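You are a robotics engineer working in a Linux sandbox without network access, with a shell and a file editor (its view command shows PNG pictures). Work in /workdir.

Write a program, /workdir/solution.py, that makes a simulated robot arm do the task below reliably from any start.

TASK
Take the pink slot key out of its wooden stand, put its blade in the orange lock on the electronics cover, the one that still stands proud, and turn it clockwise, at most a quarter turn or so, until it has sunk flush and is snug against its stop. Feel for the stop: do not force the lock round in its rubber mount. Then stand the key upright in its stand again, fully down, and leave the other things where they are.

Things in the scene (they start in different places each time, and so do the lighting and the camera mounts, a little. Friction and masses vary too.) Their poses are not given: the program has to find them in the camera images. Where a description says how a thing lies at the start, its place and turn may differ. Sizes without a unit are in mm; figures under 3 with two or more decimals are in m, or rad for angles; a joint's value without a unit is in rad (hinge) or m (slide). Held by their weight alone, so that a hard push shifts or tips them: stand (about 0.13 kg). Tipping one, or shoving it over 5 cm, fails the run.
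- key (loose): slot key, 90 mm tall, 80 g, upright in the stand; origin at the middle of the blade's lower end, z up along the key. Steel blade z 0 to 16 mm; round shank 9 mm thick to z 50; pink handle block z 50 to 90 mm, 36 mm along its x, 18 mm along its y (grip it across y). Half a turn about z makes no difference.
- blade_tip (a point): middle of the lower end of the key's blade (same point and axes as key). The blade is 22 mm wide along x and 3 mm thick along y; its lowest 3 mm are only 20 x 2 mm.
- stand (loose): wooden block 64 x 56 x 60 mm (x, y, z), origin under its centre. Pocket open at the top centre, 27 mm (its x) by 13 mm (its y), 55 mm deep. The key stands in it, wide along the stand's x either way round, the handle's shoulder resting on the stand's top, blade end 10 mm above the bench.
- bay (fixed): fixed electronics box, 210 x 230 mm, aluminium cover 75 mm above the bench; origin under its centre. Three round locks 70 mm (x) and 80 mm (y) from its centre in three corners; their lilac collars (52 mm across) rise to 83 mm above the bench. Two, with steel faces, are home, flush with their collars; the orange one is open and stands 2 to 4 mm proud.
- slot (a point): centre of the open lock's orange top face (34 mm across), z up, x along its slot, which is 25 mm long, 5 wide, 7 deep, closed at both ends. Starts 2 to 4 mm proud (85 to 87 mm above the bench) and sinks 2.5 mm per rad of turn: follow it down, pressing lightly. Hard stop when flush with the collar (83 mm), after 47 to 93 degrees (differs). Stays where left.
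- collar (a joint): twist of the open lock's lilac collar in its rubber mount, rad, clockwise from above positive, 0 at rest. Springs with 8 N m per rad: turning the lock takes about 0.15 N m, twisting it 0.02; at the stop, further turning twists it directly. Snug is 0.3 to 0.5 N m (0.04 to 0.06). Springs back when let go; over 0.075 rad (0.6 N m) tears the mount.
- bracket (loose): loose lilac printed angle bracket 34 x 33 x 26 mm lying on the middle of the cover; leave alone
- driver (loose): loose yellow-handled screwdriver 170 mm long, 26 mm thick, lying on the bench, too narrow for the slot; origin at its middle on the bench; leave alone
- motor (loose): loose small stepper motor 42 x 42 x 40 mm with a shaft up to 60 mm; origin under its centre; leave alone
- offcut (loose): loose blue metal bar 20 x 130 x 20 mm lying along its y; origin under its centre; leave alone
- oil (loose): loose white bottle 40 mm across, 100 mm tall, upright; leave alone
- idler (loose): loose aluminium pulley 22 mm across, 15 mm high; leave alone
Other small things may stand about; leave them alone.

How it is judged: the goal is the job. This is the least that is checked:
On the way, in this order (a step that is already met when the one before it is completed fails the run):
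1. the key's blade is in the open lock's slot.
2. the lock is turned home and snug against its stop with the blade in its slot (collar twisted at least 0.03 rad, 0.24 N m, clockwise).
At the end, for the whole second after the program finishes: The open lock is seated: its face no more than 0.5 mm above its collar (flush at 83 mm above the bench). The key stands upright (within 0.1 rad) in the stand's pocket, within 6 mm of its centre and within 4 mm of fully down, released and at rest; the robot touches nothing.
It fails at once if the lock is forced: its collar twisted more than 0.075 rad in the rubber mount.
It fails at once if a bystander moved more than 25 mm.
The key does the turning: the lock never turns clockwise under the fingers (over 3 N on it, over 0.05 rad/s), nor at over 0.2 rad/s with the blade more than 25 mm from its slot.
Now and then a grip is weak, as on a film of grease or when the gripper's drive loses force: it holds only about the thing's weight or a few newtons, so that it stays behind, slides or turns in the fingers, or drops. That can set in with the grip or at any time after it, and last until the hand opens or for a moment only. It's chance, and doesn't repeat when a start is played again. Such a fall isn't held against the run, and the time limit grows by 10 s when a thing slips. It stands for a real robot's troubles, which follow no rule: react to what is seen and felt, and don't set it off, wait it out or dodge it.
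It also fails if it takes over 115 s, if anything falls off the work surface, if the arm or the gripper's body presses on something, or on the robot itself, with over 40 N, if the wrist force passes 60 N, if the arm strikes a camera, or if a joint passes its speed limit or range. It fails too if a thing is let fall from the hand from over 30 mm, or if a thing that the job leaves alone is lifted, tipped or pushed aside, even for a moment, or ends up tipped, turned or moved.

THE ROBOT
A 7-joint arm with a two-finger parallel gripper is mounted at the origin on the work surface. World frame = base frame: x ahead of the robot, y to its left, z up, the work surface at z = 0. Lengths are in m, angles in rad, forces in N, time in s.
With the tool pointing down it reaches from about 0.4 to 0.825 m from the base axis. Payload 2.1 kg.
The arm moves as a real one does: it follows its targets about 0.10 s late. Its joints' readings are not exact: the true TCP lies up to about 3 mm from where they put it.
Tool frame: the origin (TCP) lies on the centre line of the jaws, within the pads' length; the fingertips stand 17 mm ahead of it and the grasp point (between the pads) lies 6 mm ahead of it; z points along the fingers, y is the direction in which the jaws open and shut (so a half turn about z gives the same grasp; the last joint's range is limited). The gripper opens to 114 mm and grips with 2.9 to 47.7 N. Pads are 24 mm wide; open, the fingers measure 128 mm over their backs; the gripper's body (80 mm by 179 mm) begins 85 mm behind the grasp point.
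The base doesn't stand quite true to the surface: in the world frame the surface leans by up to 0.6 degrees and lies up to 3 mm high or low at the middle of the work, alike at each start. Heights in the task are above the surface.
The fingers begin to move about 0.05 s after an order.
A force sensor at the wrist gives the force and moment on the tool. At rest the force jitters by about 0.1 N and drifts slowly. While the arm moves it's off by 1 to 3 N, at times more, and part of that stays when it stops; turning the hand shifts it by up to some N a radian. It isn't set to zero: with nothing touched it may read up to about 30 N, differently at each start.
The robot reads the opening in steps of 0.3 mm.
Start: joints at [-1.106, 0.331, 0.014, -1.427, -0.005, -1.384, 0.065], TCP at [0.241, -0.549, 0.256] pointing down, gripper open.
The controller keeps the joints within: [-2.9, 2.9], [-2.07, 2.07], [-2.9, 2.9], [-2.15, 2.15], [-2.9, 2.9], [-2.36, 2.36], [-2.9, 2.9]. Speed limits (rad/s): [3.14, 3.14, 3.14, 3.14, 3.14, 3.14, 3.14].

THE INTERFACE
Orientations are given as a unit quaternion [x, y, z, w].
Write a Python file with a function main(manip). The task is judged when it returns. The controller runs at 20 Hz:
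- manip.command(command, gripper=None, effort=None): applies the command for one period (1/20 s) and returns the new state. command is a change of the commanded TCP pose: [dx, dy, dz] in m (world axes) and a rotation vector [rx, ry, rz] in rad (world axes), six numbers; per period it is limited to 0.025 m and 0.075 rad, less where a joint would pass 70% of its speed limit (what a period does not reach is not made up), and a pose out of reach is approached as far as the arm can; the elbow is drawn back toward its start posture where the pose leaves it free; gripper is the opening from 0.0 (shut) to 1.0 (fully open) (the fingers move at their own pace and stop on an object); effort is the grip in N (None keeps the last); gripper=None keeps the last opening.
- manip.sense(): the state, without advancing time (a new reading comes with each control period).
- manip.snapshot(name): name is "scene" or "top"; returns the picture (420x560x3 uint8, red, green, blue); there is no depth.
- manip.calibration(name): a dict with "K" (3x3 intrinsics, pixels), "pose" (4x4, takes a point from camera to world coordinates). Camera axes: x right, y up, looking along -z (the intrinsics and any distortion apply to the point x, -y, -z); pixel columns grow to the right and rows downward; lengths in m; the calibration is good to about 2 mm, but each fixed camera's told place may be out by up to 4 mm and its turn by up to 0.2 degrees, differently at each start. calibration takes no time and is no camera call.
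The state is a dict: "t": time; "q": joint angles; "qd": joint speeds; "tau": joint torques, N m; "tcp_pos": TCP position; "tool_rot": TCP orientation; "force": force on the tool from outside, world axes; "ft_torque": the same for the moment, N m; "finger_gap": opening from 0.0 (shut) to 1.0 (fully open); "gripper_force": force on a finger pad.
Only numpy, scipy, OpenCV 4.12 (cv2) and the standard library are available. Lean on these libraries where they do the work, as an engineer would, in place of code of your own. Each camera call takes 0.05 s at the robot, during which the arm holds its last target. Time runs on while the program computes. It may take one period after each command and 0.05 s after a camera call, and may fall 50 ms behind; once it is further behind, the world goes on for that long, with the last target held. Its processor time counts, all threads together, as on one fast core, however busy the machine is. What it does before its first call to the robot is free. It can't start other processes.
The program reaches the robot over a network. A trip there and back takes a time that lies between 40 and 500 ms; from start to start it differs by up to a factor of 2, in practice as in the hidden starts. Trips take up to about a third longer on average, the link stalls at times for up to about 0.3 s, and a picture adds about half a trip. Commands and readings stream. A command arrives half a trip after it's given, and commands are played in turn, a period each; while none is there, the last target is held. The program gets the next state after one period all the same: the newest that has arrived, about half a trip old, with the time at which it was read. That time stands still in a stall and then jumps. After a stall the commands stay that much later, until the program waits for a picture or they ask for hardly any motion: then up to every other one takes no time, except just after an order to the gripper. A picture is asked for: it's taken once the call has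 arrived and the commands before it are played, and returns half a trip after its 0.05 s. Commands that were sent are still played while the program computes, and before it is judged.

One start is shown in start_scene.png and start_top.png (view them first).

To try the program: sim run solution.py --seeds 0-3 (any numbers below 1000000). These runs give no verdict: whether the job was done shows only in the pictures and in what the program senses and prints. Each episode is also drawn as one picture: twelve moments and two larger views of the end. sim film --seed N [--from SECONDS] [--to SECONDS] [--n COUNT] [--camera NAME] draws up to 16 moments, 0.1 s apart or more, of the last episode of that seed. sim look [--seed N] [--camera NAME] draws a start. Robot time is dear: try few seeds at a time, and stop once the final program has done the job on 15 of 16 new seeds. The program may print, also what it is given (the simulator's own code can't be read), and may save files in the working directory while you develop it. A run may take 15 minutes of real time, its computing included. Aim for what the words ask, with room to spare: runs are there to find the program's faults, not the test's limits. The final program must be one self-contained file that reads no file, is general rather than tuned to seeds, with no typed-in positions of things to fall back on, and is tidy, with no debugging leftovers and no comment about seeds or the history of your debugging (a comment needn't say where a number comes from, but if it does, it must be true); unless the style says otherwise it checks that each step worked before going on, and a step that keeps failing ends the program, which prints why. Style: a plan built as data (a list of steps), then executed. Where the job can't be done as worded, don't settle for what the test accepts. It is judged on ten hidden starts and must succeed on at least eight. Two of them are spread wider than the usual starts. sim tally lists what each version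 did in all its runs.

View /workdir/start_scene.png

View /workdir/start_top.png

```bash
cd /workdir; ls -la; sim --help; sim run --help; sim look --help; sim film --help; nproc; python3 -V
```

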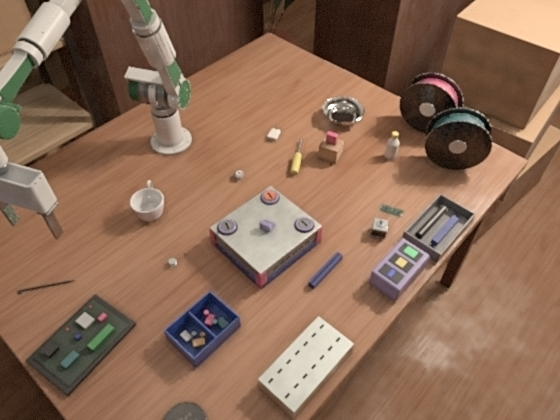

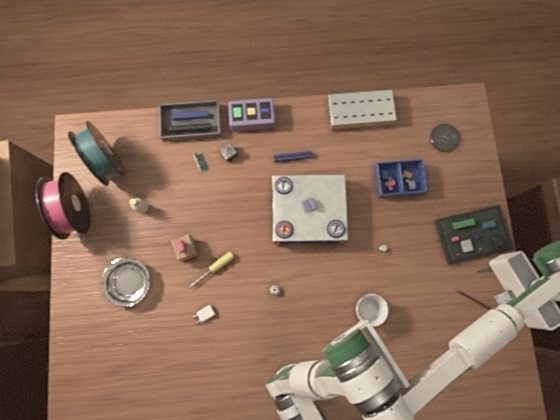

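```text
total 664
drwxr-xr-x  3 agent agent   4096 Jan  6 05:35 .
drwxr-xr-x 23 root  root    4096 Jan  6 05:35 ..
drwxr-xr-x  2 agent agent   4096 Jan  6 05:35 pics
-rw-r--r--  1 agent agent 340128 Jan  1  1970 start_scene.png
-rw-r--r--  1 agent agent 321016 Jan  1  1970 start_top.png
usage: sim [-h] {run,look,film,tally} ...

positional arguments:
  {run,look,film,tally}

options:
  -h, --help            show this help message and exit
usage: sim run [-h] [--seeds SEEDS] [--film] program

positional arguments:
  program

options:
  -h, --help     show this help message and exit
  --seeds SEEDS
  --film
usage: sim look [-h] [--seed SEED] [--camera CAMERA]

options:
  -h, --help       show this help message and exit
  --seed SEED
  --camera CAMERA
usage: sim film [-h] [--seed SEED] [--from START] [--to STOP] [--n N]
                [--camera CAMERA]

options:
  -h, --help       show this help message and exit
  --seed SEED
  --from START
  --to STOP
  --n N
  --camera CAMERA
4
Python 3.13.15
```

```bash
cd /workdir; mkdir -p data; cat > grab.py <<'E'
import numpy as np, pickle, time, os
def main(manip):
    s=manip.sense()
    d={'s':s}
    for c in ('scene','top'):
        d[c]=[manip.snapshot(c) for _ in range(4)]
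        d['cal_'+c]=manip.calibration(c)
    n=len(os.listdir('data'))
    pickle.dump(d,open('data/g%02d.pkl'%n,'wb'))
    print(n,s,d['cal_scene'],d['cal_top'],manip.sense()['t'])
E
sim run grab.py --seeds 0-1; ls data pics
```

```text
seed 0: ran (4.23 s)
  peaks (forces smoothed over 0.04 s; joint_speed as a share of its limit): {'wrist_N': 0.07, 'joint_speed': 0.0}
  printed:
    1 {'t': 0.0, 'q': array([-1.10477088,  0.33478786,  0.01739599, -1.4273118 , -0.00452559,
           -1.38028875,  0.06668723]), 'qd': array([ 3.21645540e-03, -3.72640512e-04, -1.17080736e-03,  6.80307462e-04,
           -9.51675370e-05,  1.87059778e-03, -1.00213299e-04]), 'tau': array([ -0.12112862, -19.35989221,  -0.89468884,  12.48394734,
            -0.60130355,  -0.02395333,   0.066864  ]), 'tcp_pos': array([ 0.24427557, -0.54962988,  0.25286688]), 'tool_rot': array([ 8.38057170e-01, -5.45581924e-01, -1.45641696e-05, -7.37308793e-04]), 'force': array([  4.18001755,   7.89473377, -13.21479512]), 'ft_torque': array([ 0.24942481, -0.01698321,  0.06743591]), 'gripper_force': 0.0, 'finger_gap': 1.0000176149374669} {'K': array([[494.99363561,   0.        , 282.10251358],
           [  0.        , 494.99363561, 205.92511491],
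           [  0.        ,   0.        ,   1.        ]]), 'pose': array([[ 0.77084717, -0.49691806,  0.39858134,  1.11667895],
           [ 0.63700894,  0.5975927 , -0.4869318 , -0.70028045],
           [ 0.00377591,  0.62924987,  0.77719389,  1.18887645],
           [ 0.        ,  0.        ,  0.        ,  1.        ]])} {'K': array([[447.36641858,   0.        , 284.8950528 ],
           [  0.        , 447.36641858, 204.44155355],
           [  0.        ,   0.        ,   1.        ]]), 'pose': array([[-2.16635791e-02,  9.78124830e-01, -2.06887668e-01,
             2.74709445e-01],
           [-9.99765292e-01, -2.11481039e-02,  4.70307860e-03,
            -1.17847241e-02],
           [ 2.24916057e-04,  2.06940995e-01,  9.78353399e-01,
             1.41864713e+00],
           [ 0.00000000e+00,  0.00000000e+00,  0.00000000e+00,
             1.00000000e+00]])} 2.8167
seed 1: ran (3.92 s)
  peaks (forces smoothed over 0.04 s; joint_speed as a share of its limit): {'wrist_N': 0.07, 'joint_speed': 0.0}
  printed:
    0 {'t': 0.0, 'q': array([-1.1047695 ,  0.33478913,  0.01739406, -1.42731318, -0.0045252 ,
           -1.38028509,  0.0666845 ]), 'qd': array([3.37260663e-03, 2.39277056e-05, 8.66488730e-04, 1.60409049e-03,
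           3.88737321e-05, 1.06005098e-03, 2.05715425e-04]), 'tau': array([-1.13439489e-01, -1.93026778e+01, -8.67183771e-01,  1.25520547e+01,
           -5.50337650e-01, -1.97897324e-03,  6.59681765e-02]), 'tcp_pos': array([ 0.24427572, -0.5496304 ,  0.25286555]), 'tool_rot': array([ 8.38057777e-01, -5.45580992e-01, -1.41805653e-05, -7.36964591e-04]), 'force': array([ 1.13718254, -7.62557053, -3.41029259]), 'ft_torque': array([ 0.01928198, -0.00478546,  0.00551128]), 'gripper_force': 0.0, 'finger_gap': 1.0000176149374669} {'K': array([[494.99363561,   0.        , 282.10251358],
           [  0.        , 494.99363561, 205.92511491],
           [  0.        ,   0.        ,   1.        ]]), 'pose': array([[ 0.77957566, -0.4797989 ,  0.40256032,  1.11880623],
           [ 0.62624371,  0.58793841, -0.51200316, -0.72236639],
           [ 0.00897788,  0.65124607,  0.75881352,  1.15248162],
           [ 0.        ,  0.        ,  0.        ,  1.        ]])} {'K': array([[447.36641858,   0.        , 284.8950528 ],
           [  0.        , 447.36641858, 204.44155355],
           [  0.        ,   0.        ,   1.        ]]), 'pose': array([[-0.03753547,  0.97629281, -0.21317466,  0.25955349],
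           [-0.99927772, -0.03793613,  0.00221225, -0.00191258],
           [-0.00592722,  0.21310372,  0.9770116 ,  1.44118824],
           [ 0.        ,  0.        ,  0.        ,  1.        ]])} 2.5333
2 run
data:
g00.pkl
g01.pkl

pics:
```

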